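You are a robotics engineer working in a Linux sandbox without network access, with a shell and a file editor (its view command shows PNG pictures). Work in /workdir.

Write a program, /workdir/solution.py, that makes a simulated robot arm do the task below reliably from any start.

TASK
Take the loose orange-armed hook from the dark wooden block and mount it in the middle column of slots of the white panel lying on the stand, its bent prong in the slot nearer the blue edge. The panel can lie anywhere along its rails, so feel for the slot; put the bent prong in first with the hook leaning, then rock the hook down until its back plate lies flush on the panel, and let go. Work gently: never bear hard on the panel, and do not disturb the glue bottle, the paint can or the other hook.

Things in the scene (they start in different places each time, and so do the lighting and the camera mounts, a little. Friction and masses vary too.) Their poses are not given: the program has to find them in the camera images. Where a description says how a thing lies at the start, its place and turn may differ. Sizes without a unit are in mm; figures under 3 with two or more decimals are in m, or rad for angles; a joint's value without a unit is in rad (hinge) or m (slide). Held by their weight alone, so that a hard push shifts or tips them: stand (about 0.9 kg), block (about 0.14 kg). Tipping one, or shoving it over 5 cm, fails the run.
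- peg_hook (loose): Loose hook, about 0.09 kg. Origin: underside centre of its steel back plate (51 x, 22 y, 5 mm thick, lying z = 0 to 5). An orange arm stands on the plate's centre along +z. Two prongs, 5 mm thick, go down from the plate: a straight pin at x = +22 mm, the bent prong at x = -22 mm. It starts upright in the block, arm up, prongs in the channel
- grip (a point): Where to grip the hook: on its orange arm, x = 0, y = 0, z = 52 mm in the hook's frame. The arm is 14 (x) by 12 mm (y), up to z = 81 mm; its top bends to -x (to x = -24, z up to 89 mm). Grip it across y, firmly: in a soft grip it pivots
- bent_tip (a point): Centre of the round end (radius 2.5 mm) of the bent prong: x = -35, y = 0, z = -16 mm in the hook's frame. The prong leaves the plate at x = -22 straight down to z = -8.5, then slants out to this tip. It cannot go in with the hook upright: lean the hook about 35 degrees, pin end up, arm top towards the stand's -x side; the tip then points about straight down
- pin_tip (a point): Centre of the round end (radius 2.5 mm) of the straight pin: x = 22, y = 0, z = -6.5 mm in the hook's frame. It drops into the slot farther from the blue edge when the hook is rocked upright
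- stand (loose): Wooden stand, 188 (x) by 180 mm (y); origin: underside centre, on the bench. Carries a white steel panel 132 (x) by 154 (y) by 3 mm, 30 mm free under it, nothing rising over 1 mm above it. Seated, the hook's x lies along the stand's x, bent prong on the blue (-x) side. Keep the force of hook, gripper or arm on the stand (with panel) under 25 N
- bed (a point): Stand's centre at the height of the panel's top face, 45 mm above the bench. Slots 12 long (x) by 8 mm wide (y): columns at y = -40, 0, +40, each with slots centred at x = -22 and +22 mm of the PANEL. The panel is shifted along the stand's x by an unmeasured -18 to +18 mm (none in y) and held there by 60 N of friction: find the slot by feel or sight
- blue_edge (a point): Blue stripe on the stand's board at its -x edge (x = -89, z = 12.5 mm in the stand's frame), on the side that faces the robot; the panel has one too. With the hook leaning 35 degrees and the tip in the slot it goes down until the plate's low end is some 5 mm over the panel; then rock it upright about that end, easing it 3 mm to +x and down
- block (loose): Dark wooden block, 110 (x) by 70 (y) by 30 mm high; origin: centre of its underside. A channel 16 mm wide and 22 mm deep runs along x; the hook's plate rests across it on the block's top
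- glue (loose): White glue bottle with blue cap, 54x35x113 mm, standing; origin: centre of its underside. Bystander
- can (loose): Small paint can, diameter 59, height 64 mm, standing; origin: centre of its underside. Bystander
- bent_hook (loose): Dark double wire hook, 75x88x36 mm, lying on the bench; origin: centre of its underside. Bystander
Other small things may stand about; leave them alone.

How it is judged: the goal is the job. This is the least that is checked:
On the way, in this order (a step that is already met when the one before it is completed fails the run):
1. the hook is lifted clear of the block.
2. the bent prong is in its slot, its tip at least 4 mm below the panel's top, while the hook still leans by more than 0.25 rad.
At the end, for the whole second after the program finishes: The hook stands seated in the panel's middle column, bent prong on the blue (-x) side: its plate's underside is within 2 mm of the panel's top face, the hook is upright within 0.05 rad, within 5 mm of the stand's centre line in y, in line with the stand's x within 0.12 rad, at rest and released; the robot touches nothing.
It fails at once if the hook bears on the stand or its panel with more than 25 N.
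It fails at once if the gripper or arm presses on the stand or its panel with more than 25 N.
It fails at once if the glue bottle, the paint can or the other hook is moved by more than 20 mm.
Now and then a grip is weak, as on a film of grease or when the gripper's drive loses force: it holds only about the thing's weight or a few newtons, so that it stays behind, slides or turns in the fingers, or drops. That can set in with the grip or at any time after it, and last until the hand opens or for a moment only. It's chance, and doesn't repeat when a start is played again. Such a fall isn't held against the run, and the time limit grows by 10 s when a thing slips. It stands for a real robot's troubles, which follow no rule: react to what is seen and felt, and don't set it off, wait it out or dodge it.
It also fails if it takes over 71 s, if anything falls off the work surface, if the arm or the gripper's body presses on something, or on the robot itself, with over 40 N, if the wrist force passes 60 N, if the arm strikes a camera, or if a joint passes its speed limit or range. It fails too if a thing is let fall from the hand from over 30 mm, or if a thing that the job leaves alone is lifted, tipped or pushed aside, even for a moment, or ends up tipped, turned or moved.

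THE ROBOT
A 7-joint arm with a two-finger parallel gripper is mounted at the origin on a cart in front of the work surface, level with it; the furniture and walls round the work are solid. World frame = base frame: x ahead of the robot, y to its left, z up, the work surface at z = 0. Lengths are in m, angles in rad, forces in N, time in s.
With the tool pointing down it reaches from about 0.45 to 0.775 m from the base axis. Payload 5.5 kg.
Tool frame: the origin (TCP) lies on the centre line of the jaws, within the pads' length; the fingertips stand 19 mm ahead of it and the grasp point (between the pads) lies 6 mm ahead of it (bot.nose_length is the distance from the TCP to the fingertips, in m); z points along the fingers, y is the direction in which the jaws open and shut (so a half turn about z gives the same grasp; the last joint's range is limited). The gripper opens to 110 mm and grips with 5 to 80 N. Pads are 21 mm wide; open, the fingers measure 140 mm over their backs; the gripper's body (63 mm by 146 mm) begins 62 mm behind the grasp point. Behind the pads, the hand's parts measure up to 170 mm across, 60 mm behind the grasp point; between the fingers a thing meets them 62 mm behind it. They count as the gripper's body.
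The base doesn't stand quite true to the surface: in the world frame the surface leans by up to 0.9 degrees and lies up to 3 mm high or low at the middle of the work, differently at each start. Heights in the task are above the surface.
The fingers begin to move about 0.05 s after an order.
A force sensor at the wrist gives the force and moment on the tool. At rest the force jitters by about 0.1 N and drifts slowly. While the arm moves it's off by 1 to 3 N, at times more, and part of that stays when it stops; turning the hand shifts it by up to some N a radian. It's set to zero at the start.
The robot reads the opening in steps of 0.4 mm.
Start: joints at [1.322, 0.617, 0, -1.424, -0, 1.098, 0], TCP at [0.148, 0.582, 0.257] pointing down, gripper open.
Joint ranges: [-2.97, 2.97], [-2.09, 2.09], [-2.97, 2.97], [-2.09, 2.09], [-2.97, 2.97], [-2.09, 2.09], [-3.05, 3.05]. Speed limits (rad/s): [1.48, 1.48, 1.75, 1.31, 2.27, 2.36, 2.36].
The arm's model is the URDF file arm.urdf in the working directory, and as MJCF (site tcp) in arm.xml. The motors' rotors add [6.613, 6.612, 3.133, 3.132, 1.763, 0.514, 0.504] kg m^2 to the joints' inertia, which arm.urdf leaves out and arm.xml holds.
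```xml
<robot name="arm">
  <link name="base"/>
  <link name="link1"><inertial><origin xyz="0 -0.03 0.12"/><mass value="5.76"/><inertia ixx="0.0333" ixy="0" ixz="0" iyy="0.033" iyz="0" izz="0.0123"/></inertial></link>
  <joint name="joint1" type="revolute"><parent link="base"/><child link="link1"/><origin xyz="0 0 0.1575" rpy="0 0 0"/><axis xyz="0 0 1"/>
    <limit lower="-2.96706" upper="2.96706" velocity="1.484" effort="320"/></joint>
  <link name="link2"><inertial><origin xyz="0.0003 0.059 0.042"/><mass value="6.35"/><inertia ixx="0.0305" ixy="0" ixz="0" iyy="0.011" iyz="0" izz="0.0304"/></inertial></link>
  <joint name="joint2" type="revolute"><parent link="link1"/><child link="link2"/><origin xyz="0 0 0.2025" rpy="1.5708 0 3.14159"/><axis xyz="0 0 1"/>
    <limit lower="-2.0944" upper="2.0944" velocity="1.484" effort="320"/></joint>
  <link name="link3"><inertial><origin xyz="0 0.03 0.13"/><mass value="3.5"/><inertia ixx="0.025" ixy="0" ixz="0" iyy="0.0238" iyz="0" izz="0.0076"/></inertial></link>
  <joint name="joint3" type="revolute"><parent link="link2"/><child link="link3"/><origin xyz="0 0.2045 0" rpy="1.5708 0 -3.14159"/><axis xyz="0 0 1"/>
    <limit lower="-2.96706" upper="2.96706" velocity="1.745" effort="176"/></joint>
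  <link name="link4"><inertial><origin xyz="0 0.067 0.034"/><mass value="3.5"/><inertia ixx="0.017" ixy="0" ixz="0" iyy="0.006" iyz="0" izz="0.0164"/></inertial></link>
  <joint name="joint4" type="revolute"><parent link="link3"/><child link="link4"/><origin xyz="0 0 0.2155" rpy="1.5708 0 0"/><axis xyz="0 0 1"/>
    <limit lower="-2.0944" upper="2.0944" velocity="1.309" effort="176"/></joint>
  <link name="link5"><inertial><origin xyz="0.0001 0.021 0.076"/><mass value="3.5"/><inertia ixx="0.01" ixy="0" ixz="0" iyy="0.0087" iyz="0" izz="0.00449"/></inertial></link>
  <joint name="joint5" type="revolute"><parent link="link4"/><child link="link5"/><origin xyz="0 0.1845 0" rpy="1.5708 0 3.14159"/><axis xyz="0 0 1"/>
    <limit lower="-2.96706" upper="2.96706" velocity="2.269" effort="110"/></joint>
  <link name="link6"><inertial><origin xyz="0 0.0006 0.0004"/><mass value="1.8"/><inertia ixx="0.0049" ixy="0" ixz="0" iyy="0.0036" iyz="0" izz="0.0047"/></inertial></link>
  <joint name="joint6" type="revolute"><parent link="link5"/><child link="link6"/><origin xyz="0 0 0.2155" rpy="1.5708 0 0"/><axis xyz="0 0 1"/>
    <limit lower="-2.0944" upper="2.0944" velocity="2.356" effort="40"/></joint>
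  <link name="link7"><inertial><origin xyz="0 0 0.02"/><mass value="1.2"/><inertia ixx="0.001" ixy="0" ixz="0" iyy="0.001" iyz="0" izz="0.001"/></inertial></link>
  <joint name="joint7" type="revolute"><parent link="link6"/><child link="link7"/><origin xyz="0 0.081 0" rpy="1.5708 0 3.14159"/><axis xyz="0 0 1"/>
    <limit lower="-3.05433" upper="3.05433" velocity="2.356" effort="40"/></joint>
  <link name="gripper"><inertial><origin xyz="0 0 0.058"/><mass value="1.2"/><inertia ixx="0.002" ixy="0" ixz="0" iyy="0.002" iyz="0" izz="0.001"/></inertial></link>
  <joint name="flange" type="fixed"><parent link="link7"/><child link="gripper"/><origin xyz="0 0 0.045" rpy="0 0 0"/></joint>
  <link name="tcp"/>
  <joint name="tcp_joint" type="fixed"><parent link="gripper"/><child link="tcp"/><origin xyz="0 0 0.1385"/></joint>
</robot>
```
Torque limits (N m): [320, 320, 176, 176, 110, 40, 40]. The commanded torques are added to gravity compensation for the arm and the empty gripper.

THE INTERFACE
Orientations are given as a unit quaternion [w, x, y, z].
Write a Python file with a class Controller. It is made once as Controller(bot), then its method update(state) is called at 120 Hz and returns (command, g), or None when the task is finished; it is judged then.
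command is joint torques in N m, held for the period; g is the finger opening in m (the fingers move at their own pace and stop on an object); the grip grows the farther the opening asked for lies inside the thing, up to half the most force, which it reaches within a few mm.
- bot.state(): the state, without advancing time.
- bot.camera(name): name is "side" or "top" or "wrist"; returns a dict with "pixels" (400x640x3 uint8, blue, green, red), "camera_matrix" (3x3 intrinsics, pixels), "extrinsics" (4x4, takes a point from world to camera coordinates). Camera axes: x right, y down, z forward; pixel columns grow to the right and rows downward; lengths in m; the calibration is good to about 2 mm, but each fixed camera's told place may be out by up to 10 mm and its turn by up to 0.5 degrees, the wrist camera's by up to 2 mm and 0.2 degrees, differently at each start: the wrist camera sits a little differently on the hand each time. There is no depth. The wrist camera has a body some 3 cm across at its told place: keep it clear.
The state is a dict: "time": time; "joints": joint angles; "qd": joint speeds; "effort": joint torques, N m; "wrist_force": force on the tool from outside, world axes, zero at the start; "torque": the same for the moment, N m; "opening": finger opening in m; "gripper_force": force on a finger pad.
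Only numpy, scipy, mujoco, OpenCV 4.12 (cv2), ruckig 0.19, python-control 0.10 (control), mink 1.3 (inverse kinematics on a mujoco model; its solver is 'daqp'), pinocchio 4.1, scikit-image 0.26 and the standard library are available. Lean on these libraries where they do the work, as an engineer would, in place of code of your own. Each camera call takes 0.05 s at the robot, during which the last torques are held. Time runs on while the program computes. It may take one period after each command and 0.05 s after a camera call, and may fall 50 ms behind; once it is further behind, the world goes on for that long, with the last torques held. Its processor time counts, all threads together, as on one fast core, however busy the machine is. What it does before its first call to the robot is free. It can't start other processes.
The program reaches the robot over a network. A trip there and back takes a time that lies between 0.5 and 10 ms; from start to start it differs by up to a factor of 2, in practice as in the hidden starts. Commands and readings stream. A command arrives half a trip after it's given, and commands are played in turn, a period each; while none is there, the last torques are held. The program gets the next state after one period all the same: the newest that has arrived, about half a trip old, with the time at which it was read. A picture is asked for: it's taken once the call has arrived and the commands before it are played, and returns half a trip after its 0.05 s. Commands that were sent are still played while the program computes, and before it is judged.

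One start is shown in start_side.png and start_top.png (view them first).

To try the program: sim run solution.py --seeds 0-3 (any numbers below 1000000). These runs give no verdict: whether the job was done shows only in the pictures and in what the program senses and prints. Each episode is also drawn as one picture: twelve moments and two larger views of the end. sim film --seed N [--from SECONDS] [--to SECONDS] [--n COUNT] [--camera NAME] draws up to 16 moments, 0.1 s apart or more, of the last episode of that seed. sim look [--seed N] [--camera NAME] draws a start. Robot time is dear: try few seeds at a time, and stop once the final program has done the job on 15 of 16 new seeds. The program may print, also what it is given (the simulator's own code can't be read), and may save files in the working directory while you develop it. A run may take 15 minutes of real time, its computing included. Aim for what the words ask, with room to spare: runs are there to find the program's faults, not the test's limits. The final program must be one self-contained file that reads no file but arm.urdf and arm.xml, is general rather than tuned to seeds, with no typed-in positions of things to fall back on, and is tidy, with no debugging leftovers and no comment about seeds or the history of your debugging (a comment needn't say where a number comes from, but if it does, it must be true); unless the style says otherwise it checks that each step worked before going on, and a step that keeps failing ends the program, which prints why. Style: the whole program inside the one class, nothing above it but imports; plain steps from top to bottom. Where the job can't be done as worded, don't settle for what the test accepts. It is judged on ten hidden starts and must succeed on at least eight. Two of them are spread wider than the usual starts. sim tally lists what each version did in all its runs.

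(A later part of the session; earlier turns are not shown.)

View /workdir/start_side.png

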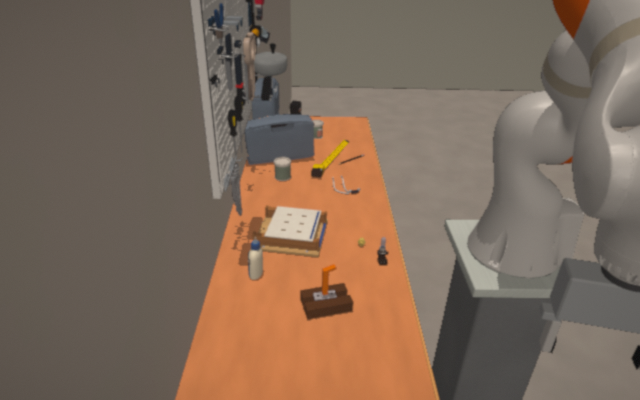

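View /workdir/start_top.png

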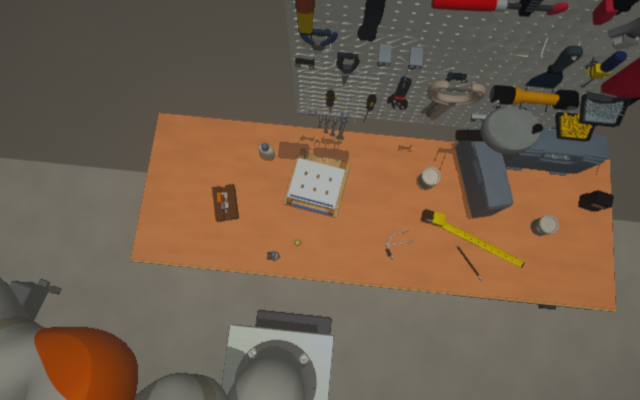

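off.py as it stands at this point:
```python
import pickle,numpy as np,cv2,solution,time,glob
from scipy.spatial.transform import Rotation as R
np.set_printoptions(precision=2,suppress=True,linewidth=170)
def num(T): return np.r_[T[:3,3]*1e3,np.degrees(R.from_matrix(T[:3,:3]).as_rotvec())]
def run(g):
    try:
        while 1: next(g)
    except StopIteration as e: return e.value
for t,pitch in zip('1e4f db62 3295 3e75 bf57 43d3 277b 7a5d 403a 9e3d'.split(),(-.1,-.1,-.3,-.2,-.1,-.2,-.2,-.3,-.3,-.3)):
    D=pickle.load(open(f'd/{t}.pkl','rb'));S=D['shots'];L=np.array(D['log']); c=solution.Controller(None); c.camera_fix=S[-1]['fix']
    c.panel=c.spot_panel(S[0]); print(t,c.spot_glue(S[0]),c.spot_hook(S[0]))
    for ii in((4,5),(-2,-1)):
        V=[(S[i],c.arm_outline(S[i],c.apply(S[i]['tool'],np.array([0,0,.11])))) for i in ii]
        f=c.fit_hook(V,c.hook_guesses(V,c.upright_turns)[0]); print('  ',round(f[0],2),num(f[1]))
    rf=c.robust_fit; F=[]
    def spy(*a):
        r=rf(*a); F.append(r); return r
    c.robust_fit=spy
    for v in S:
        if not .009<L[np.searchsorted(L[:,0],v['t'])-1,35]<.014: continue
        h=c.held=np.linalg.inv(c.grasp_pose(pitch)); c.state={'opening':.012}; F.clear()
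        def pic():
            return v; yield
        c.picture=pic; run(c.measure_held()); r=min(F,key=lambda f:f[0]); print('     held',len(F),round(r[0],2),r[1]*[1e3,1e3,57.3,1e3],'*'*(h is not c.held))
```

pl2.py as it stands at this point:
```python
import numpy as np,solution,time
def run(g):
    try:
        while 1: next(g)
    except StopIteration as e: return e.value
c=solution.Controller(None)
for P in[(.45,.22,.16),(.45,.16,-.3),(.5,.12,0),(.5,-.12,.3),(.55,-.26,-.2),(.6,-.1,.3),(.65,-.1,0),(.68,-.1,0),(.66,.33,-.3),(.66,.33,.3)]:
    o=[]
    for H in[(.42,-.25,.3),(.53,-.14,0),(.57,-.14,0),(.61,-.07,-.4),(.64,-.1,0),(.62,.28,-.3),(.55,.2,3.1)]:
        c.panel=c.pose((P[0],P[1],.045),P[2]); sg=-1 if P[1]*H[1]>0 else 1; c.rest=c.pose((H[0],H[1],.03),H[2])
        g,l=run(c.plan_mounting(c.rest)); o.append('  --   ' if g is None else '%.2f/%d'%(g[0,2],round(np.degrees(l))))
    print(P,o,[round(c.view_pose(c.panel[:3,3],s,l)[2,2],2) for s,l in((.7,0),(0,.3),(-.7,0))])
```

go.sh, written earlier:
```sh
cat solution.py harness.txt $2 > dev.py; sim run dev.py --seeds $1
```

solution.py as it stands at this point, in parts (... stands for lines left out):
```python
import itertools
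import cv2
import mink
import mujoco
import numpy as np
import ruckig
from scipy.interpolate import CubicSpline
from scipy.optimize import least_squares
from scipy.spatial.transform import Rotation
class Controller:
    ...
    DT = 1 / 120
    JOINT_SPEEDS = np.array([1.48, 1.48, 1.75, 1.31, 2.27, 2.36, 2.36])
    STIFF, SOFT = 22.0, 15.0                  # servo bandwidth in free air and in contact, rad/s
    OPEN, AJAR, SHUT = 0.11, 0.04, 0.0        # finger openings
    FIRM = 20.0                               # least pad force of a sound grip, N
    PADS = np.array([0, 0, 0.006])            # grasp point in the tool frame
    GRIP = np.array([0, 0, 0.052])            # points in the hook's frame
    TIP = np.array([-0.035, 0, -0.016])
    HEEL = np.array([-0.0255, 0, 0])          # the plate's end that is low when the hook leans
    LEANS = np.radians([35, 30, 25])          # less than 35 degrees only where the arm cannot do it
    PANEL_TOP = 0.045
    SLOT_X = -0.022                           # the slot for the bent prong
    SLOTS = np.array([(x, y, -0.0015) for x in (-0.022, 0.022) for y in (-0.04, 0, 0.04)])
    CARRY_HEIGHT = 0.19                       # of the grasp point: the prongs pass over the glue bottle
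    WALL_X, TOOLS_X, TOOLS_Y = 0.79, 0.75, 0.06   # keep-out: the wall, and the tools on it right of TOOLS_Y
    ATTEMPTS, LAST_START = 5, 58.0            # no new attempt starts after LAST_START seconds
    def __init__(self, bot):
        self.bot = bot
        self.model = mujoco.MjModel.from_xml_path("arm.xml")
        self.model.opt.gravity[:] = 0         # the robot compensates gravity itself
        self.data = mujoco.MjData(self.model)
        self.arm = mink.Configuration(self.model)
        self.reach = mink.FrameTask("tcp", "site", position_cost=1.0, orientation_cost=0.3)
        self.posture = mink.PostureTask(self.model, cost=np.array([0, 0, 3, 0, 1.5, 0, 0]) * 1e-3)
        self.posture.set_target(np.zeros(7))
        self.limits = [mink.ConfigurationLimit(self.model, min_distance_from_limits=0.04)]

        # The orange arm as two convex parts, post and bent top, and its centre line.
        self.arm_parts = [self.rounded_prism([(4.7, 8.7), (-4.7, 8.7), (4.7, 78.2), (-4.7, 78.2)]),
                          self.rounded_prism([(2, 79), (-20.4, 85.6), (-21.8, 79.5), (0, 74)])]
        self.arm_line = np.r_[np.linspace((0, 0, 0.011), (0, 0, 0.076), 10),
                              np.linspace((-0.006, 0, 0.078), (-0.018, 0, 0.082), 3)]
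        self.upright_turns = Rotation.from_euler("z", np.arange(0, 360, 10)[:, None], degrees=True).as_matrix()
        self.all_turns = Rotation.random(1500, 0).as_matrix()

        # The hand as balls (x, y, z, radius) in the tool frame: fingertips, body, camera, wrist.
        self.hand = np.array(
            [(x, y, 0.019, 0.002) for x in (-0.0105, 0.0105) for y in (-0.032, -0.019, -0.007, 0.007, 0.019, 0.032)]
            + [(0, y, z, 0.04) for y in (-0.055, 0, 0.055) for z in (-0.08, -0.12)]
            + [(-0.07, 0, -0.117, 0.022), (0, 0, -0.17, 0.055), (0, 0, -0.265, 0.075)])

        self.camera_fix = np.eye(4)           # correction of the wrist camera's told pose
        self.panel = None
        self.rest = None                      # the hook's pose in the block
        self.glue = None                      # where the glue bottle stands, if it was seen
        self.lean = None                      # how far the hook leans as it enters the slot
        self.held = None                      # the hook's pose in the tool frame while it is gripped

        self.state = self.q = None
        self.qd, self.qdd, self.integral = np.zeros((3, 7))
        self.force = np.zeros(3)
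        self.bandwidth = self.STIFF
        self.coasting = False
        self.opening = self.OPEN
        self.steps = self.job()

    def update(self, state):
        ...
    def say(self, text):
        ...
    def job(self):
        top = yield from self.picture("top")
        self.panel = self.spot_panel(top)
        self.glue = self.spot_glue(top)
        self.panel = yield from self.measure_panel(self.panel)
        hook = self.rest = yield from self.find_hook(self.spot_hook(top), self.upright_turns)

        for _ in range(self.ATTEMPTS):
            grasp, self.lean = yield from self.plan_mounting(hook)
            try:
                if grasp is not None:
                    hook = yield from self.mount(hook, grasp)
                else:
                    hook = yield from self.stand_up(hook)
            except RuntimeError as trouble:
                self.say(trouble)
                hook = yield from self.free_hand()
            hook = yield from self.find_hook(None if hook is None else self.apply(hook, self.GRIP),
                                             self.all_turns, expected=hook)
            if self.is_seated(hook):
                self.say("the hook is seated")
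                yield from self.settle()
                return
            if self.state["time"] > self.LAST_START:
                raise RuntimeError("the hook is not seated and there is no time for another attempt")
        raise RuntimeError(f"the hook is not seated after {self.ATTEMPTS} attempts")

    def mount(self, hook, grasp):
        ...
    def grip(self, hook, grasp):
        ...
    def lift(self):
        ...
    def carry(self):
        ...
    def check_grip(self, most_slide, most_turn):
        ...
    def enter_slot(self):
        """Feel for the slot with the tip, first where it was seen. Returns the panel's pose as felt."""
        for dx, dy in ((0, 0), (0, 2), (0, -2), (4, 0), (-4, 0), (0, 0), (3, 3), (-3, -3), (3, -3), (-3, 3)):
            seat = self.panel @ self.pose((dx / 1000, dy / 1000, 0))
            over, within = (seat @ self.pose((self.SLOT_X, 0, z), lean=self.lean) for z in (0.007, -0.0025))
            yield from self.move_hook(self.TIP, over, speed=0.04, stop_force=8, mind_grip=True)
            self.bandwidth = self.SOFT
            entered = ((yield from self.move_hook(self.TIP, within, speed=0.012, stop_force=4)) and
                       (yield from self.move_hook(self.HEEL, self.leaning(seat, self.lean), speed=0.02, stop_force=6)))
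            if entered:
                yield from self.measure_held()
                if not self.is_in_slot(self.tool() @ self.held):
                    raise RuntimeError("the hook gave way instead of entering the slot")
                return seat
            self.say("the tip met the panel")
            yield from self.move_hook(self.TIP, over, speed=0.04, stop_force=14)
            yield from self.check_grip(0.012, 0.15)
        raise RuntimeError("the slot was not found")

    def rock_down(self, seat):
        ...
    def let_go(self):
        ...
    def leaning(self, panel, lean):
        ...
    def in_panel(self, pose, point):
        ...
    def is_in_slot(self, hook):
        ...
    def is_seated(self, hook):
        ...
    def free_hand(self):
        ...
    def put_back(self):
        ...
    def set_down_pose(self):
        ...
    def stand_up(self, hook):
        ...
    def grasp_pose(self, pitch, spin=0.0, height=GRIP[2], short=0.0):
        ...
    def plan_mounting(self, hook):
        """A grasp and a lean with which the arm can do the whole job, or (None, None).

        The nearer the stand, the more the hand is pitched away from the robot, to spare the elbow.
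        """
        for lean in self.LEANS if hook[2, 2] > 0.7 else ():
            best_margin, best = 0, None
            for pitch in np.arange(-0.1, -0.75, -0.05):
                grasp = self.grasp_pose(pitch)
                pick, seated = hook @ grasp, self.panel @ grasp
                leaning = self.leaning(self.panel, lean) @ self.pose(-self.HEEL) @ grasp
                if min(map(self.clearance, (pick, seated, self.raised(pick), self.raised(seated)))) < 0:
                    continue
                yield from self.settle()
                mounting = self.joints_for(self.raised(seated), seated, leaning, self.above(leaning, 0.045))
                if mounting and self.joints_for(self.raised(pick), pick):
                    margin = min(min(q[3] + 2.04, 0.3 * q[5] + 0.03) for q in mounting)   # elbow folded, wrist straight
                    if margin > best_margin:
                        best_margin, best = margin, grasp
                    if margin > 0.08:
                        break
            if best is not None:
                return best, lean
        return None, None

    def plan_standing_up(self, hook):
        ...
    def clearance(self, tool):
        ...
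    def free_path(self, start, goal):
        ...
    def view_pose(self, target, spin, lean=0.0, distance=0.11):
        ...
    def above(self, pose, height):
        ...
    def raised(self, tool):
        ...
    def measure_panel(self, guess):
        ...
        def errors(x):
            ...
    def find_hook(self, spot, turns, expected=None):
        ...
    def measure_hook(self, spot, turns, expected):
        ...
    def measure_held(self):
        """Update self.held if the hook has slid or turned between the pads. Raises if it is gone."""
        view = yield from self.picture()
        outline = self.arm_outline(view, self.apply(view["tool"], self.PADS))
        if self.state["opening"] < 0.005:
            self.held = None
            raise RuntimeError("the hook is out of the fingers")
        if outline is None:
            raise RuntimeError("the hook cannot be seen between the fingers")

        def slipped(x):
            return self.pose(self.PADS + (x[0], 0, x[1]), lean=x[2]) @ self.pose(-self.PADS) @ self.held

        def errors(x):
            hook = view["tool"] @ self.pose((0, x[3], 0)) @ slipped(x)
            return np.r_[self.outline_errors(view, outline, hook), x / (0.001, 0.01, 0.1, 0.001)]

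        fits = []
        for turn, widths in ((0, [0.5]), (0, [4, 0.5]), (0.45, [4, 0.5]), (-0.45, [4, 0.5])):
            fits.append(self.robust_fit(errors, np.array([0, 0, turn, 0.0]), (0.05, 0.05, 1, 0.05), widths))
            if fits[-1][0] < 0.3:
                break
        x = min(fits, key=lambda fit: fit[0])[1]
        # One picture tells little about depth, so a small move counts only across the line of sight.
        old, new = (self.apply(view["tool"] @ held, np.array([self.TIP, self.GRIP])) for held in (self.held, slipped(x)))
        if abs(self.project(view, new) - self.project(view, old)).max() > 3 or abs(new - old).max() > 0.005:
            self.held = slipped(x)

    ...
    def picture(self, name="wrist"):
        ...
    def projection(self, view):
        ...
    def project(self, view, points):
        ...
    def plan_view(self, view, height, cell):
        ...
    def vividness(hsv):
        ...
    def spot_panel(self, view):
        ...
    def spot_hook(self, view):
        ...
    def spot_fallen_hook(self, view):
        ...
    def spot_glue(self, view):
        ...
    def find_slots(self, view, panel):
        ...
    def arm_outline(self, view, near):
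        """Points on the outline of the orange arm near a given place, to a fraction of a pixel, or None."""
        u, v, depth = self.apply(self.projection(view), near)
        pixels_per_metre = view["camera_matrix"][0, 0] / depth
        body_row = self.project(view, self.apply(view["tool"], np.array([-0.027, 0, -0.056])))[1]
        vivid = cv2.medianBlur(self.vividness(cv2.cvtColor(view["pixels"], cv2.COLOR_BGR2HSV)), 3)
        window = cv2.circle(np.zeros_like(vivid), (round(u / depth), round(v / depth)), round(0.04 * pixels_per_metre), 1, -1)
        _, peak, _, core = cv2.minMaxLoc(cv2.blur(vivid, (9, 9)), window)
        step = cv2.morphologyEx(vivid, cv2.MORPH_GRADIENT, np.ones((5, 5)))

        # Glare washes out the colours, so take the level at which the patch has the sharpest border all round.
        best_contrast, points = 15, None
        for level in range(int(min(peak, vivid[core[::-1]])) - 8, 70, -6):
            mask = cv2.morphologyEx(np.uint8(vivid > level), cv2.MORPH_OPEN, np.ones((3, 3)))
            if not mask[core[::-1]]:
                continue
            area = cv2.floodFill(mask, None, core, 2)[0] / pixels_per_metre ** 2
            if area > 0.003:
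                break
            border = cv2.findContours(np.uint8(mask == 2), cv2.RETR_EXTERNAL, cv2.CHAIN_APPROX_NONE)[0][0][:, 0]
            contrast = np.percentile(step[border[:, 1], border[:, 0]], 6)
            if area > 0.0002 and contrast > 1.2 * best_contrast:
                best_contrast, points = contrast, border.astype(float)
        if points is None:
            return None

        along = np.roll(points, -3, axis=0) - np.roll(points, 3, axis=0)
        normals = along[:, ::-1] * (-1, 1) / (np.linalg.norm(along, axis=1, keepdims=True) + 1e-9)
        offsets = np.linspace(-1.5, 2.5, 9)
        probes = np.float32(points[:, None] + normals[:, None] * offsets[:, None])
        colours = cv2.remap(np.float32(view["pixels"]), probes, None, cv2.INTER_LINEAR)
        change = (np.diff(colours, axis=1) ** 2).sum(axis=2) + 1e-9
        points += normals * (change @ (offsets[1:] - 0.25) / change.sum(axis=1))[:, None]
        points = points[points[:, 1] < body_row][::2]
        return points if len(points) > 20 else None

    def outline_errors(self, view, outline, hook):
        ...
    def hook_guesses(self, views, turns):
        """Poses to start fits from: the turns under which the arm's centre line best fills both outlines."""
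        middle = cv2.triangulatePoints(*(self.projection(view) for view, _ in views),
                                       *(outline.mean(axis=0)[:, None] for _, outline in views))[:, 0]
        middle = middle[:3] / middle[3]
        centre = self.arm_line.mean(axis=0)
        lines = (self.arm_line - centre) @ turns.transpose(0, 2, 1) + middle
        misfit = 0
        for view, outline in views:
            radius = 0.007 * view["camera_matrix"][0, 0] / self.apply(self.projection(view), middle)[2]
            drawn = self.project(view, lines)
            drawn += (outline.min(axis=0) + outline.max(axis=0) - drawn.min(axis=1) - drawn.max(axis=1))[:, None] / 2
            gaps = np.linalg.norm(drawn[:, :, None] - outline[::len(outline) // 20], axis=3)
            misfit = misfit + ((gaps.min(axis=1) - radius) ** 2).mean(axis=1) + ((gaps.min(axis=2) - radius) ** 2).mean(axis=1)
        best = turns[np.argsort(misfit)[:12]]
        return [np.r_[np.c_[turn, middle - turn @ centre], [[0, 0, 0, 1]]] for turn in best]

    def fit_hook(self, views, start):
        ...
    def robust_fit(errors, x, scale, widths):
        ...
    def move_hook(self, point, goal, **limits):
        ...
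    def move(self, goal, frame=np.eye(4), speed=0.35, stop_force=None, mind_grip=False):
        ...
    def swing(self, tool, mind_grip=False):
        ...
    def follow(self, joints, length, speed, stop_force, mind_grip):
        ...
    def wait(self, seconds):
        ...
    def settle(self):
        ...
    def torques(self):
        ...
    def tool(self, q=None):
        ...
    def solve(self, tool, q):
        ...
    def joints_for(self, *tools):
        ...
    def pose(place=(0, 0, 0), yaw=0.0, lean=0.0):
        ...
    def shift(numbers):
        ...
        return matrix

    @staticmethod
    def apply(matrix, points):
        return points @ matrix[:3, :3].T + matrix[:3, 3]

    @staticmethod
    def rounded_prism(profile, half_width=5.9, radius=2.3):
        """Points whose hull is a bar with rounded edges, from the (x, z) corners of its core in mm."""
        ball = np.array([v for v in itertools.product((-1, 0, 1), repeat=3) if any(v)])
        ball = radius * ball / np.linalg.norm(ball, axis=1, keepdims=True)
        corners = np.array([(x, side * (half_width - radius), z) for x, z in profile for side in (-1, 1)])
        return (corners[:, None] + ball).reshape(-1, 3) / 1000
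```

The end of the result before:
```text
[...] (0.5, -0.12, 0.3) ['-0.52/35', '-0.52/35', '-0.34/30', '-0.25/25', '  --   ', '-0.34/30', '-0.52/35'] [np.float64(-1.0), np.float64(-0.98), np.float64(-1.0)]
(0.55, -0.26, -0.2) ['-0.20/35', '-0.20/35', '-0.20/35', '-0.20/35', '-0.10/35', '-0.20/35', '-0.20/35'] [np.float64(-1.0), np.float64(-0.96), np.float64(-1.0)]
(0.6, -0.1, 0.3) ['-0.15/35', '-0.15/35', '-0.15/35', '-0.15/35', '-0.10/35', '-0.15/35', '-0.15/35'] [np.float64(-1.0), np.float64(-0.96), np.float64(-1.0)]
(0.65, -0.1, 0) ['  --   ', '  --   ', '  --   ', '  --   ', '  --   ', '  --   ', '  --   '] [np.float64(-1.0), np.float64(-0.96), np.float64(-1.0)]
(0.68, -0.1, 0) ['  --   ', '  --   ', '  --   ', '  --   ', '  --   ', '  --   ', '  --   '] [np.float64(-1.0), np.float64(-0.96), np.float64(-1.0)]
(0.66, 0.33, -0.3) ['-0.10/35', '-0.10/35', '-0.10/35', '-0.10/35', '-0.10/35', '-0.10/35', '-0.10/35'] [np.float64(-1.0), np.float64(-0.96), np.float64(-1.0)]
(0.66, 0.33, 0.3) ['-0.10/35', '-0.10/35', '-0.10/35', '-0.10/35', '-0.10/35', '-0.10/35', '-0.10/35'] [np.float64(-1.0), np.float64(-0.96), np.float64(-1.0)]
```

```bash
cd /workdir; cat > ed.py <<'E'
s=open('solution.py').read()
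def rep(a,b):
    global s
    assert s.count(a)==1,(s.count(a),a); s=s.replace(a,b)
def sec(a,b,new):
    global s
    i=s.index(a); j=s.index(b,i); s=s[:i]+new+s[j:]
def save(): open('solution.py','w').write(s)
E
python - <<'E'
from ed import *
sec("        self.arm_parts = [","        self.arm_line",'''        post = self.rounded_prism([(4.7, 7.8), (-4.7, 7.8), (4.7, 78.2), (-4.7, 78.2)])
        self.arm_parts = [np.maximum(post, (-1, -1, 0.0078)),                # cut flat where it meets the plate
                          self.rounded_prism([(2, 79), (-20.4, 85.6), (-21.8, 79.5), (0, 74)])]
''')
rep('colours = cv2.remap(np.float32(view["pixels"]), probes, None, cv2.INTER_LINEAR)','colours = cv2.remap(np.float32(view["pixels"]) ** 2, probes, None, cv2.INTER_LINEAR)')
rep("abs(new - old).max() > 0.005","abs(new - old).max() > 0.006")
rep("for pitch in np.arange(-0.1, -0.75, -0.05):","for pitch in sorted(np.arange(-0.7, 0.25, 0.05), key=lambda pitch: abs(pitch + 0.1)):")
rep("""            try:
                if grasp is not None:""","""            if grasp is None and hook is self.rest:
                raise RuntimeError("no grasp lets the arm reach both the hook and the slot")
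            try:
                if grasp is not None:""")
rep("(self.SLOT_X, 0, z), lean=self.lean) for z in","(self.SLOT_X - 0.0005, 0, z), lean=self.lean) for z in")
save()
E
python off.py; python pl2.py | tail -4
```

```text
1e4f [0.72 0.03 0.11] [0.56 0.12 0.08]
   0.46 [575.93 105.13  28.96   0.11   0.87  -2.26]
   0.25 [ 602.97 -155.67   44.4     0.26    0.7    15.21]
     held 1 0.29 [0.96 1.02 0.45 0.04] 
     held 1 0.28 [0.9  0.94 0.41 0.04] 
     held 1 0.29 [0.91 0.87 0.48 0.07] 
     held 4 0.38 [ 2.55  5.1   0.56 -0.  ] 
     held 4 0.48 [ 2.33  4.87  0.38 -0.  ] 
     held 1 0.28 [1.   0.95 0.57 0.07] 
     held 1 0.29 [1.01 1.22 0.41 0.07] 
db62 [0.72 0.04 0.11] [ 0.5  -0.07  0.08]
   0.51 [501.75 -72.31  28.42   0.35  -0.3  -15.17]
   0.3 [637.72 197.32  46.97   0.23  -0.09 -12.5 ]
     held 4 0.33 [1.25 0.8  0.58 0.1 ] 
     held 4 0.33 [1.24 0.65 0.67 0.1 ] 
     held 4 0.36 [1.34 1.15 0.68 0.07] 
     held 4 0.41 [ 2.03  4.02 -0.05  0.14] 
     held 4 0.39 [2.34 4.31 0.26 0.15] 
     held 4 0.36 [1.26 1.04 0.55 0.09] 
     held 4 0.34 [1.45 1.54 0.58 0.06] 
3295 [0.7  0.02 0.11] [0.49 0.06 0.08]
   0.19 [502.7   64.08  27.88   0.29  -0.74 -11.23]
   0.12 [ 566.58 -102.05   43.39    0.28   -0.83    2.44]
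     held 4 0.31 [ 1.77  0.73  1.87 -0.07] 
     held 4 0.3 [ 1.66  0.69  1.7  -0.06] 
     held 4 0.31 [ 1.64  0.92  1.58 -0.04] 
     held 4 0.32 [ 1.84  2.86  0.87 -0.07] 
     held 1 0.29 [ 1.76  3.21  0.53 -0.07] 
     held 4 0.31 [ 1.68  0.6   1.79 -0.04] 
     held 4 0.31 [ 1.62  0.61  1.68 -0.04] 
3e75 [0.69 0.02 0.11] [ 0.6  -0.07  0.08]
   0.48 [611.21 -69.26  28.49   0.85   0.39 -24.72]
   0.19 [613.92 279.56  48.86   0.54   0.09   8.99]
     held 4 0.31 [ 1.71  0.77  1.58 -0.04] 
     held 4 0.32 [ 1.65  0.88  1.43 -0.04] 
     held 4 0.33 [ 1.74  0.9   1.57 -0.05] 
     held 4 0.3 [ 2.76  4.36  1.39 -0.13] 
     held 4 0.35 [ 2.7   4.33  1.25 -0.13] 
     held 4 0.34 [ 1.82  1.01  1.64 -0.05] 
     held 4 0.32 [ 1.88  0.93  1.76 -0.05] 
bf57 None [ 0.48 -0.25  0.08]
   0.24 [ 490.9  -251.88   30.8     0.36    0.5    12.54]
   0.16 [638.18  99.22  46.6    0.19   0.64 -11.88]
     held 1 0.28 [0.69 0.69 0.11 0.01] 
     held 1 0.27 [ 0.86  1.16  0.09 -0.04] 
     held 4 0.34 [ 1.67  2.66  0.37 -0.06] 
     held 4 0.3 [ 1.61  2.66  0.29 -0.06] 
43d3 [0.67 0.04 0.11] [0.51 0.06 0.08]
   0.45 [527.58  62.26  25.44  -0.61  -0.15 -13.97]
   0.24 [ 618.01 -120.24   42.89   -0.69   -0.19   13.79]
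     held 4 0.33 [1.79 2.36 0.56 0.2 ] 
     held 4 0.33 [2.25 4.79 0.02 0.26] 
     held 1 0.3 [ 3.54  8.9  -0.29  0.15] *
     held 1 0.26 [ 3.51  9.21 -0.51  0.16] *
277b [0.73 0.03 0.11] [0.51 0.29 0.08]
   0.32 [519.89 289.22  27.64  -0.61  -0.32 -13.91]
   0.14 [611.82 -94.35  47.02  -0.36  -0.3  -11.17]
     held 1 0.27 [ 1.24  0.27  0.84 -0.22] 
     held 1 0.28 [ 1.28  0.8   0.68 -0.21] 
     held 4 0.33 [ 2.2   3.17  0.93 -0.25] 
     held 4 0.31 [ 2.3   3.36  0.92 -0.27] 
7a5d [ 0.71 -0.03  0.11] [0.6  0.25 0.08]
   0.21 [597.94 247.51  31.28   0.09   0.52 -16.99]
   0.22 [595.39 248.44  31.13   0.12   0.53 -16.91]
     held 4 0.32 [ 2.11 -0.35  2.95  0.08] *
     held 4 0.32 [ 2.24 -0.36  3.19  0.08] *
     held 4 0.32 [ 1.97 -0.15  2.59  0.09] *
     held 4 0.32 [ 1.87 -0.2   2.5   0.1 ] *
     held 4 0.31 [ 1.99 -0.21  2.66  0.09] *
     held 4 0.32 [ 2.11 -0.11  2.78  0.09] *
     held 4 0.76 [ 0.89 -1.98  1.66  0.2 ] *
     held 4 0.78 [ 1.26 -1.95  2.31  0.19] *
     held 4 0.79 [ 0.62 -2.02  1.42  0.21] *
     held 4 0.62 [ 1.3  -1.81  2.49  0.19] *
403a [0.67 0.04 0.11] [ 0.51 -0.15  0.08]
   0.44 [ 518.33 -152.42   25.34    0.46    0.16   -3.87]
   0.22 [535.02 151.07  45.37   0.53  -0.13 -15.02]
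     held 4 0.35 [ 2.73 -0.42  3.7  -0.08] *
     held 4 0.35 [ 2.73 -0.54  3.74 -0.06] *
     held 4 0.33 [ 2.33  0.4   3.02 -0.08] *
     held 4 0.44 [ 1.88  1.87  1.43 -0.06] 
     held 4 0.37 [ 2.2   5.4   0.12 -0.16] 
     held 4 0.34 [ 2.26  5.01  0.42 -0.14] 
9e3d [0.71 0.03 0.11] [ 0.49 -0.24  0.08]
   0.32 [ 500.98 -228.64   34.15   -0.23    0.27   15.14]
   0.23 [582.32 208.82  46.04  -0.38   0.15   7.88]
     held 4 0.34 [ 2.81 -0.39  4.3   0.14] *
     held 4 0.34 [ 2.68 -0.27  4.    0.14] *
     held 4 0.34 [1.55 1.25 4.59 0.16] *
     held 4 0.33 [1.43 1.43 4.29 0.17] *
     held 4 0.34 [2.61 0.02 3.7  0.12] *
     held 4 0.33 [ 2.61 -0.    3.73  0.13] *
     held 4 0.31 [-3.82 24.77  6.65  0.1 ] *
     held 3 0.29 [-5.5  27.79  2.46  0.12] *
     held 4 0.35 [2.56 0.05 3.79 0.13] *
     held 4 0.35 [2.26 1.41 2.57 0.1 ] 
     held 4 0.46 [3.1  5.78 1.38 0.  ] *
     held 4 0.41 [2.92 5.84 1.04 0.01] *
(0.65, -0.1, 0) ['-0.05/35', '-0.05/35', '-0.05/35', '-0.05/35', '-0.05/35', '-0.05/35', '-0.05/35'] [np.float64(-1.0), np.float64(-0.96), np.float64(-1.0)]
(0.68, -0.1, 0) ['0.20/25', '0.20/25', '0.20/25', '0.20/25', '0.20/25', '0.20/25', '0.20/25'] [np.float64(-1.0), np.float64(-0.96), np.float64(-1.0)]
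(0.66, 0.33, -0.3) ['-0.10/35', '-0.10/35', '-0.10/35', '-0.10/35', '-0.10/35', '-0.10/35', '-0.10/35'] [np.float64(-1.0), np.float64(-0.96), np.float64(-1.0)]
(0.66, 0.33, 0.3) ['-0.10/35', '-0.10/35', '-0.10/35', '-0.10/35', '-0.10/35', '-0.10/35', '-0.10/35'] [np.float64(-1.0), np.float64(-0.96), np.float64(-1.0)]
```

```bash
cd /workdir; sed -i 's/np.float32(view\["pixels"\]) \*\* 2,/np.float32(view["pixels"]),/' solution.py; cat > sh.py <<'E'
import pickle,numpy as np,cv2,solution,sys
from scipy.optimize import least_squares
from scipy.sparse import lil_matrix
np.set_printoptions(precision=2,suppress=True,linewidth=170)
if len(sys.argv)>1:
    src=open('solution.py').read().replace('np.float32(view["pixels"]),','np.float32(view["pixels"])**%s,'%sys.argv[1]); exec(src); solution.Controller=Controller
G=[]
for t,pitch in zip('1e4f db62 3295 3e75 bf57 43d3 277b 403a'.split(),(-.1,-.1,-.3,-.2,-.1,-.2,-.2,-.3)):
    D=pickle.load(open(f'd/{t}.pkl','rb'));S=D['shots'];L=np.array(D['log']); c=solution.Controller(None); c.camera_fix=S[-1]['fix']
    for ii in((4,5),(-2,-1)):
        V=[(S[i],c.arm_outline(S[i],c.apply(S[i]['tool'],np.array([0,0,.11])))) for i in ii]
        G.append((c,V,c.fit_hook(V,c.hook_guesses(V,c.upright_turns)[0])[1],None))
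    H=[v for v in S if .009<L[np.searchsorted(L[:,0],v['t'])-1,35]<.014]
    for v in (H[-4],H[-2]): G.append((c,[(v,c.arm_outline(v,c.apply(v['tool'],c.PADS)))],v['tool']@np.linalg.inv(c.grasp_pose(pitch)),1))
p0=np.array([4.7,7.8,78.2,5.9,2.3,-20.4,85.6,-21.8,79.5,2,79])
def one(g,p,x):
    c,V,T,h=g; post=c.rounded_prism([(p[0],p[1]),(-p[0],p[1]),(p[0],p[2]),(-p[0],p[2])],p[3],p[4])
    c.arm_parts=[np.maximum(post,(-1,-1,p[1]/1e3)),c.rounded_prism([(p[9],p[10]),(p[5],p[6]),(p[7],p[8]),(0,74)],p[3],p[4])]
    r=np.concatenate([c.outline_errors(v,o,T@c.shift(x*[1e-3,1e-3,1e-3,.02,.02,.02])) for v,o in V])
    return np.r_[np.sign(r)*np.sqrt(np.log1p((r/.5)**2))*.5,x*(3 if h else .01)]
f=lambda x:np.concatenate([one(g,x[:11],x[11+6*i:17+6*i]) for i,g in enumerate(G)]+[(x[:11]-p0)*.5])
x=np.r_[p0,np.zeros(6*len(G))]; n=[len(one(g,p0,np.zeros(6))) for g in G]; A=lil_matrix((sum(n)+11,len(x))); A[:,:11]=1;k=0
for i,m in enumerate(n): A[k:k+m,11+6*i:17+6*i]=1;k+=m
r=least_squares(f,x,jac_sparsity=A,max_nfev=30); print((f(x)**2).mean()**.5,(r.fun**2).mean()**.5,r.x[:11])
E
python sh.py & python sh.py 0.5; wait
```

```text
0.31997583404628177 0.23612754914670012 [  4.53   8.69  78.06   5.83   2.33 -20.43  84.94 -21.47  80.19   1.32  78.34]
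0.34904537108118 0.25073006952632654 [  4.22   8.76  77.38   5.87   2.56 -20.26  84.2  -21.28  80.18   1.42  77.44]
```

```bash
cd /workdir; python - <<'E'
from ed import *
rep("(4.7, 7.8), (-4.7, 7.8), (4.7, 78.2), (-4.7, 78.2)","(4.55, 8.7), (-4.55, 8.7), (4.55, 78.1), (-4.55, 78.1)")
rep("0.0078","0.0087")
rep("(2, 79), (-20.4, 85.6), (-21.8, 79.5)","(1.3, 78.3), (-20.4, 84.9), (-21.5, 80.2)")
rep("half_width=5.9","half_width=5.8")
save()
E
python off.py | awk '{printf "%s |", $0} /^[0-9a-f]/{print ""}' | tr -s ' '; echo; sh go.sh 13-20 | grep -v drawn
```

```text
1e4f [0.72 0.03 0.11] [0.56 0.12 0.08] |
 0.24 [576.09 105.17 29.89 0. 0.73 -1.97] | 0.16 [ 603.19 -155.7 44.73 0.17 0.52 15.5 ] | held 1 0.24 [-0.79 -0.92 -0.36 0.07] | held 1 0.24 [-0.9 -1.29 -0.3 0.07] | held 1 0.26 [-0.94 -1.41 -0.28 0.09] | held 4 0.32 [ 0.1 1.25 -0.22 0.06] | held 4 0.41 [-0.04 0.51 -0.01 0.06] | held 1 0.25 [-0.8 -1.17 -0.19 0.1 ] | held 1 0.26 [-0.95 -1.41 -0.32 0.09] |db62 [0.72 0.04 0.11] [ 0.5 -0.07 0.08] |
 0.35 [501.91 -72.18 29.94 0.45 -0.23 -14.75] | 0.16 [637.88 197.49 47.68 0.46 -0.16 -13.3 ] | held 1 0.24 [-0.92 -1.98 -0.54 0.18] | held 1 0.25 [-0.89 -1.75 -0.59 0.17] | held 1 0.27 [-0.84 -1.28 -0.55 0.15] | held 1 0.27 [-0.23 0.24 -0.76 0.17] | held 1 0.27 [-0.23 0.22 -0.75 0.17] | held 1 0.29 [-0.97 -1.66 -0.68 0.16] | held 1 0.27 [-0.76 -1.27 -0.56 0.13] |3295 [0.7 0.02 0.11] [0.49 0.06 0.08] |
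 0.22 [502.87 64.12 28.63 0.28 -0.85 -10.89] | 0.13 [ 566.75 -102.02 43.61 0.3 -1.03 2.4 ] | held 1 0.21 [-0.54 -1.38 0.12 0.01] | held 1 0.21 [-0.51 -1.91 0.47 0.02] | held 1 0.21 [-0.7 -1.4 -0.12 0.04] | held 1 0.23 [-0.5 -1.17 0.07 0.02] | held 1 0.2 [-0.62 -0.35 -0.59 0.02] | held 1 0.21 [-0.62 -1.77 0.21 0.03] | held 1 0.21 [-0.54 -1.75 0.35 0.04] |3e75 [0.69 0.02 0.11] [ 0.6 -0.07 0.08] |
 0.29 [611.33 -69.23 29.65 0.82 0.32 -24.01] | 0.14 [614.03 279.7 49.2 0.64 -0.04 8.8 ] | held 1 0.2 [-0.4 -0.67 -0.11 0.03] | held 1 0.21 [-0.4 -0.5 -0.2 0.03] | held 1 0.22 [-0.27 -0.41 -0.03 0.02] | held 1 0.21 [-0.02 0.61 -0.22 0. ] | held 1 0.22 [-0.06 0.34 -0.17 0.01] | held 1 0.21 [-0.32 -0.54 -0.06 0.02] | held 1 0.2 [-0.27 -0.58 0.05 0.02] |bf57 None [ 0.48 -0.25 0.08] |
 0.17 [ 491.1 -251.93 31.56 0.29 0.36 13.17] | 0.13 [638.33 99.32 46.94 0.26 0.47 -11.94] | held 1 0.23 [-1.23 -1.21 -0.99 0.06] | held 1 0.23 [-1.21 -1.1 -1.06 0.02] | held 1 0.24 [-0.58 -0.52 -0.74 0.03] | held 1 0.23 [-0.76 -0.65 -0.9 0.01] |43d3 [0.67 0.04 0.11] [0.51 0.06 0.08] |
 0.26 [527.63 62.45 26.99 -0.49 -0.1 -13.68] | 0.14 [ 618.15 -120.16 43.3 -0.55 -0.28 13.26] | held 1 0.23 [-0.36 -0.58 -0.35 0.26] | held 1 0.23 [-0.14 0.68 -0.61 0.3 ] | held 1 0.21 [ 0.4 2.68 -0.93 0.26] | held 1 0.2 [ 0.46 2.23 -0.6 0.26] |277b [0.73 0.03 0.11] [0.51 0.29 0.08] |
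 0.17 [520.01 289.53 28.62 -0.32 -0.48 -14.35] | 0.1 [612.03 -94.31 47.5 -0.34 -0.58 -11.16] | held 1 0.18 [-1.15 -1.3 -1.32 -0.15] | held 1 0.19 [-1.08 -0.87 -1.4 -0.14] | held 1 0.2 [-0.3 0.21 -0.73 -0.15] | held 1 0.19 [-0.22 -0.02 -0.51 -0.16] |7a5d [ 0.71 -0.03 0.11] [0.6 0.25 0.08] |
 0.18 [598.09 247.69 31.8 0.33 0.37 -17.85] | 0.17 [595.66 248.54 31.88 0.2 0.3 -17.23] | held 1 0.24 [-0. -1.7 1.16 0.15] | held 1 0.24 [-0. -1.72 1.18 0.15] | held 1 0.24 [-0.07 -1.63 0.96 0.16] | held 1 0.23 [-0.12 -1.67 0.99 0.17] | held 1 0.24 [-0.06 -1.66 1.04 0.16] | held 1 0.23 [-0.05 -1.52 0.94 0.16] | held 4 0.72 [-0.23 -3.35 1.62 0.24] * | held 4 0.73 [-0.17 -3.11 1.6 0.23] * | held 4 0.75 [-0.28 -3.57 1.78 0.26] * | held 4 0.57 [-0.2 -3.27 1.75 0.23] * |403a [0.67 0.04 0.11] [ 0.51 -0.15 0.08] |
 0.26 [ 518.51 -152.32 26.81 0.61 0.09 -3.53] | 0.18 [535.12 151.19 45.79 0.63 -0.21 -15.15] | held 1 0.26 [ 0.15 -1.07 0.55 -0.06] | held 1 0.25 [ 0.16 -1.06 0.54 -0.04] | held 1 0.24 [ 0.06 -0.35 0.46 -0.05] | held 4 0.35 [-0.04 0.04 0.2 -0.05] | held 4 0.3 [ 0.07 1.51 -0.44 -0.11] | held 1 0.27 [ 0.11 1.21 -0.22 -0.11] |9e3d [0.71 0.03 0.11] [ 0.49 -0.24 0.08] |
 0.19 [ 501.12 -228.71 34.65 -0.36 0.11 15.68] | 0.26 [582.59 209.06 46.38 -0.21 -0.14 7.83] | held 1 0.26 [ 0.19 -1.14 1.24 0.18] | held 1 0.26 [ 0.18 -0.99 1.16 0.18] | held 1 0.26 [-0.12 0.03 3.36 0.2 ] * | held 1 0.26 [-0.16 0.32 3.14 0.2 ] * | held 1 0.26 [ 0.18 -1.04 1.19 0.17] | held 1 0.26 [ 0.17 -1.06 1.17 0.18] | held 1 0.23 [-7.69 24.77 0.91 0.17] * | held 1 0.22 [-7.67 24.91 0.8 0.17] * | held 1 0.27 [ 0.14 -0.96 1.16 0.17] | held 1 0.28 [ 0.06 -0.41 0.83 0.15] | held 4 0.39 [0.74 2.13 0.44 0.08] | held 4 0.35 [0.52 1.9 0.18 0.09] |
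seed 13: ran (31.41 s, 0.64 s of it while the program computed)
  peaks (forces smoothed over 0.04 s; joint_speed as a share of its limit): {'wrist_N': 3.68, 'joint_speed': 0.65}
  printed:
    tag 7a5d
     10.2 s    hook [598.1 247.7  31.8   0.3   0.4 -17.9] rel [-39.2 510.2 -13.1   0.2  -0.   -9.7] miss 0.18
     10.4 s    grasp [-0.2   0.   -0.98] [0. 1. 0.] panel [ 564.5 -263.    43.7    0.1    0.4   -8.2] glue [ 0.71 -0.03  0.11] lean 0.6108652381980153
     30.0 s    hook [ 565.1 -263.2   45.     0.1    0.4   -7.8] rel [ 0.6 -0.1  1.3 -0.  -0.   0.4] miss 0.16
     30.0 s  the hook is seated
seed 14: stopped at 15.81 s: the arm or the gripper's body pressed on something with over 40 N (arm wrist2 on tool_holder_1_c5) (15.81 s, 0.6 s of it while the program computed)
  peaks (forces smoothed over 0.04 s; joint_speed as a share of its limit): {'wrist_N': 3.12, 'joint_speed': 0.65}
  printed:
    tag 2791
      8.9 s    hook [ 582.1 -141.7   30.9   -0.3   -0.6   -6.3] rel [  46.4 -378.9  -12.    -0.3   -0.3  -15. ] miss 0.20
     10.5 s    grasp [-0.34  0.   -0.94] [0. 1. 0.] panel [478.7 225.8  41.8  -0.1  -0.2   8.7] glue [ 0.67 -0.04  0.11] lean 0.5235987755982988
seed 15: ran (29.6 s, 0.79 s of it while the program computed)
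  peaks (forces smoothed over 0.04 s; joint_speed as a share of its limit): {'wrist_N': 4.08, 'joint_speed': 0.65}
  printed:
    tag 403a
      9.1 s    hook [ 518.5 -152.3   27.     0.6    0.1   -3.6] rel [  66.5 -297.   -17.2    0.5    0.1   12. ] miss 0.32
      9.7 s    grasp [-0.34  0.   -0.94] [0. 1. 0.] panel [534.2 151.6  44.9   0.1   0.1 -15.6] glue [0.67 0.04 0.11] lean 0.6108652381980153
     28.1 s    hook [535.  151.9  45.9   0.6  -0.3 -15.1] rel [ 0.8  0.5  1.   0.6 -0.3  0.5] miss 0.27
     28.1 s  the hook is seated
seed 16: ran (38.51 s, 0.76 s of it while the program computed)
  peaks (forces smoothed over 0.04 s; joint_speed as a share of its limit): {'wrist_N': 3.21, 'joint_speed': 0.65}
  printed:
    tag 9e3d
      9.3 s    hook [ 501.2 -228.7   34.6   -0.4    0.1   15.9] rel [-139.9 -422.   -13.9   -0.    -0.2    7.9] miss 0.20
      9.6 s    grasp [-0.2   0.   -0.98] [0. 1. 0.] panel [581.2 208.7  44.9  -0.4   0.3   8. ] glue [0.71 0.03 0.11] lean 0.6108652381980153
     12.5 s  the grip went weak
     18.3 s    hook [ 501.1 -228.8   34.6   -0.4    0.1   15.8] rel [-140.  -422.   -14.    -0.    -0.2    7.8] miss 0.17
     18.6 s    grasp [-0.2   0.   -0.98] [0. 1. 0.] panel [581.2 208.7  44.9  -0.4   0.3   8. ] glue [0.71 0.03 0.11] lean 0.6108652381980153
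     37.0 s    hook [582.3 208.8  46.5  -0.4  -0.1   8.4] rel [ 1.1 -0.   1.6 -0.1 -0.4  0.4] miss 0.23
     37.0 s  the hook is seated
seed 17: ran (29.46 s, 0.65 s of it while the program computed)
  peaks (forces smoothed over 0.04 s; joint_speed as a share of its limit): {'wrist_N': 3.61, 'joint_speed': 0.65}
  printed:
    tag 47f8
      9.0 s    hook [ 599.4 -106.7   31.5    0.6   -0.2    5.9] rel [ -76.7 -294.7  -15.3    0.2    0.2  -11. ] miss 0.26
      9.4 s    grasp [-0.25  0.   -0.97] [0. 1. 0.] panel [587.  197.4  48.9   0.4  -0.4  16.9] glue None lean 0.6108652381980153
     28.0 s    hook [587.7 197.6  49.9   0.5  -0.4  17.1] rel [ 0.7 -0.1  0.9  0.2  0.1  0.2] miss 0.13
     28.0 s  the hook is seated
seed 18: ran (30.97 s, 0.62 s of it while the program computed)
  peaks (forces smoothed over 0.04 s; joint_speed as a share of its limit): {'wrist_N': 4.46, 'joint_speed': 0.65}
  printed:
    tag 8341
      9.6 s    hook [452.5 252.   32.2   0.2  -0.8  -2.8] rel [-45.4 404.  -14.7   0.   -0.3 -17.6] miss 0.24
      9.7 s    grasp [-0.15  0.   -0.99] [0. 1. 0.] panel [ 599.5 -126.9   47.5    0.    -0.6   14.8] glue [0.73 0.03 0.11] lean 0.6108652381980153
     29.4 s    hook [ 599.9 -126.8   48.4   -0.    -0.8   14.4] rel [ 0.5  0.   0.9 -0.1 -0.2 -0.4] miss 0.15
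     29.4 s  the hook is seated
seed 19: ran (29.0 s, 0.52 s of it while the program computed)
  peaks (forces smoothed over 0.04 s; joint_speed as a share of its limit): {'wrist_N': 3.68, 'joint_speed': 0.65}
  printed:
    tag b5cf
      9.1 s    hook [ 562.3 -196.7   30.4    0.4   -0.5   12.9] rel [  58.7 -389.4  -14.1    0.1   -0.1   26.7] miss 0.20
      9.1 s    grasp [-0.1  0.  -1. ] [0. 1. 0.] panel [597.6 195.5  47.2   0.4  -0.3 -13.7] glue [0.71 0.02 0.11] lean 0.6108652381980153
     27.5 s    hook [598.1 195.2  48.4   0.4  -0.5 -12.9] rel [ 0.5 -0.1  1.2 -0.  -0.2  0.9] miss 0.13
     27.5 s  the hook is seated
seed 20: ran (29.82 s, 0.29 s of it while the program computed)
  peaks (forces smoothed over 0.04 s; joint_speed as a share of its limit): {'wrist_N': 3.13, 'joint_speed': 0.65}
  printed:
    tag 3718
      8.9 s    hook [589.4  89.   30.7  -0.4  -0.5  11.8] rel [  8.9 205.3 -13.6   0.2  -0.4  22.1] miss 0.25
      9.7 s    grasp [-0.39  0.   -0.92] [0. 1. 0.] panel [ 543.9 -111.3   46.    -0.5   -0.2  -10.3] glue [ 0.69 -0.04  0.11] lean 0.6108652381980153
     28.4 s    hook [ 544.6 -111.6   47.    -0.5   -0.7   -9.2] rel [ 0.7 -0.1  1.   0.1 -0.5  1.1] miss 0.17
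     28.4 s  the hook is seated
8 run
```

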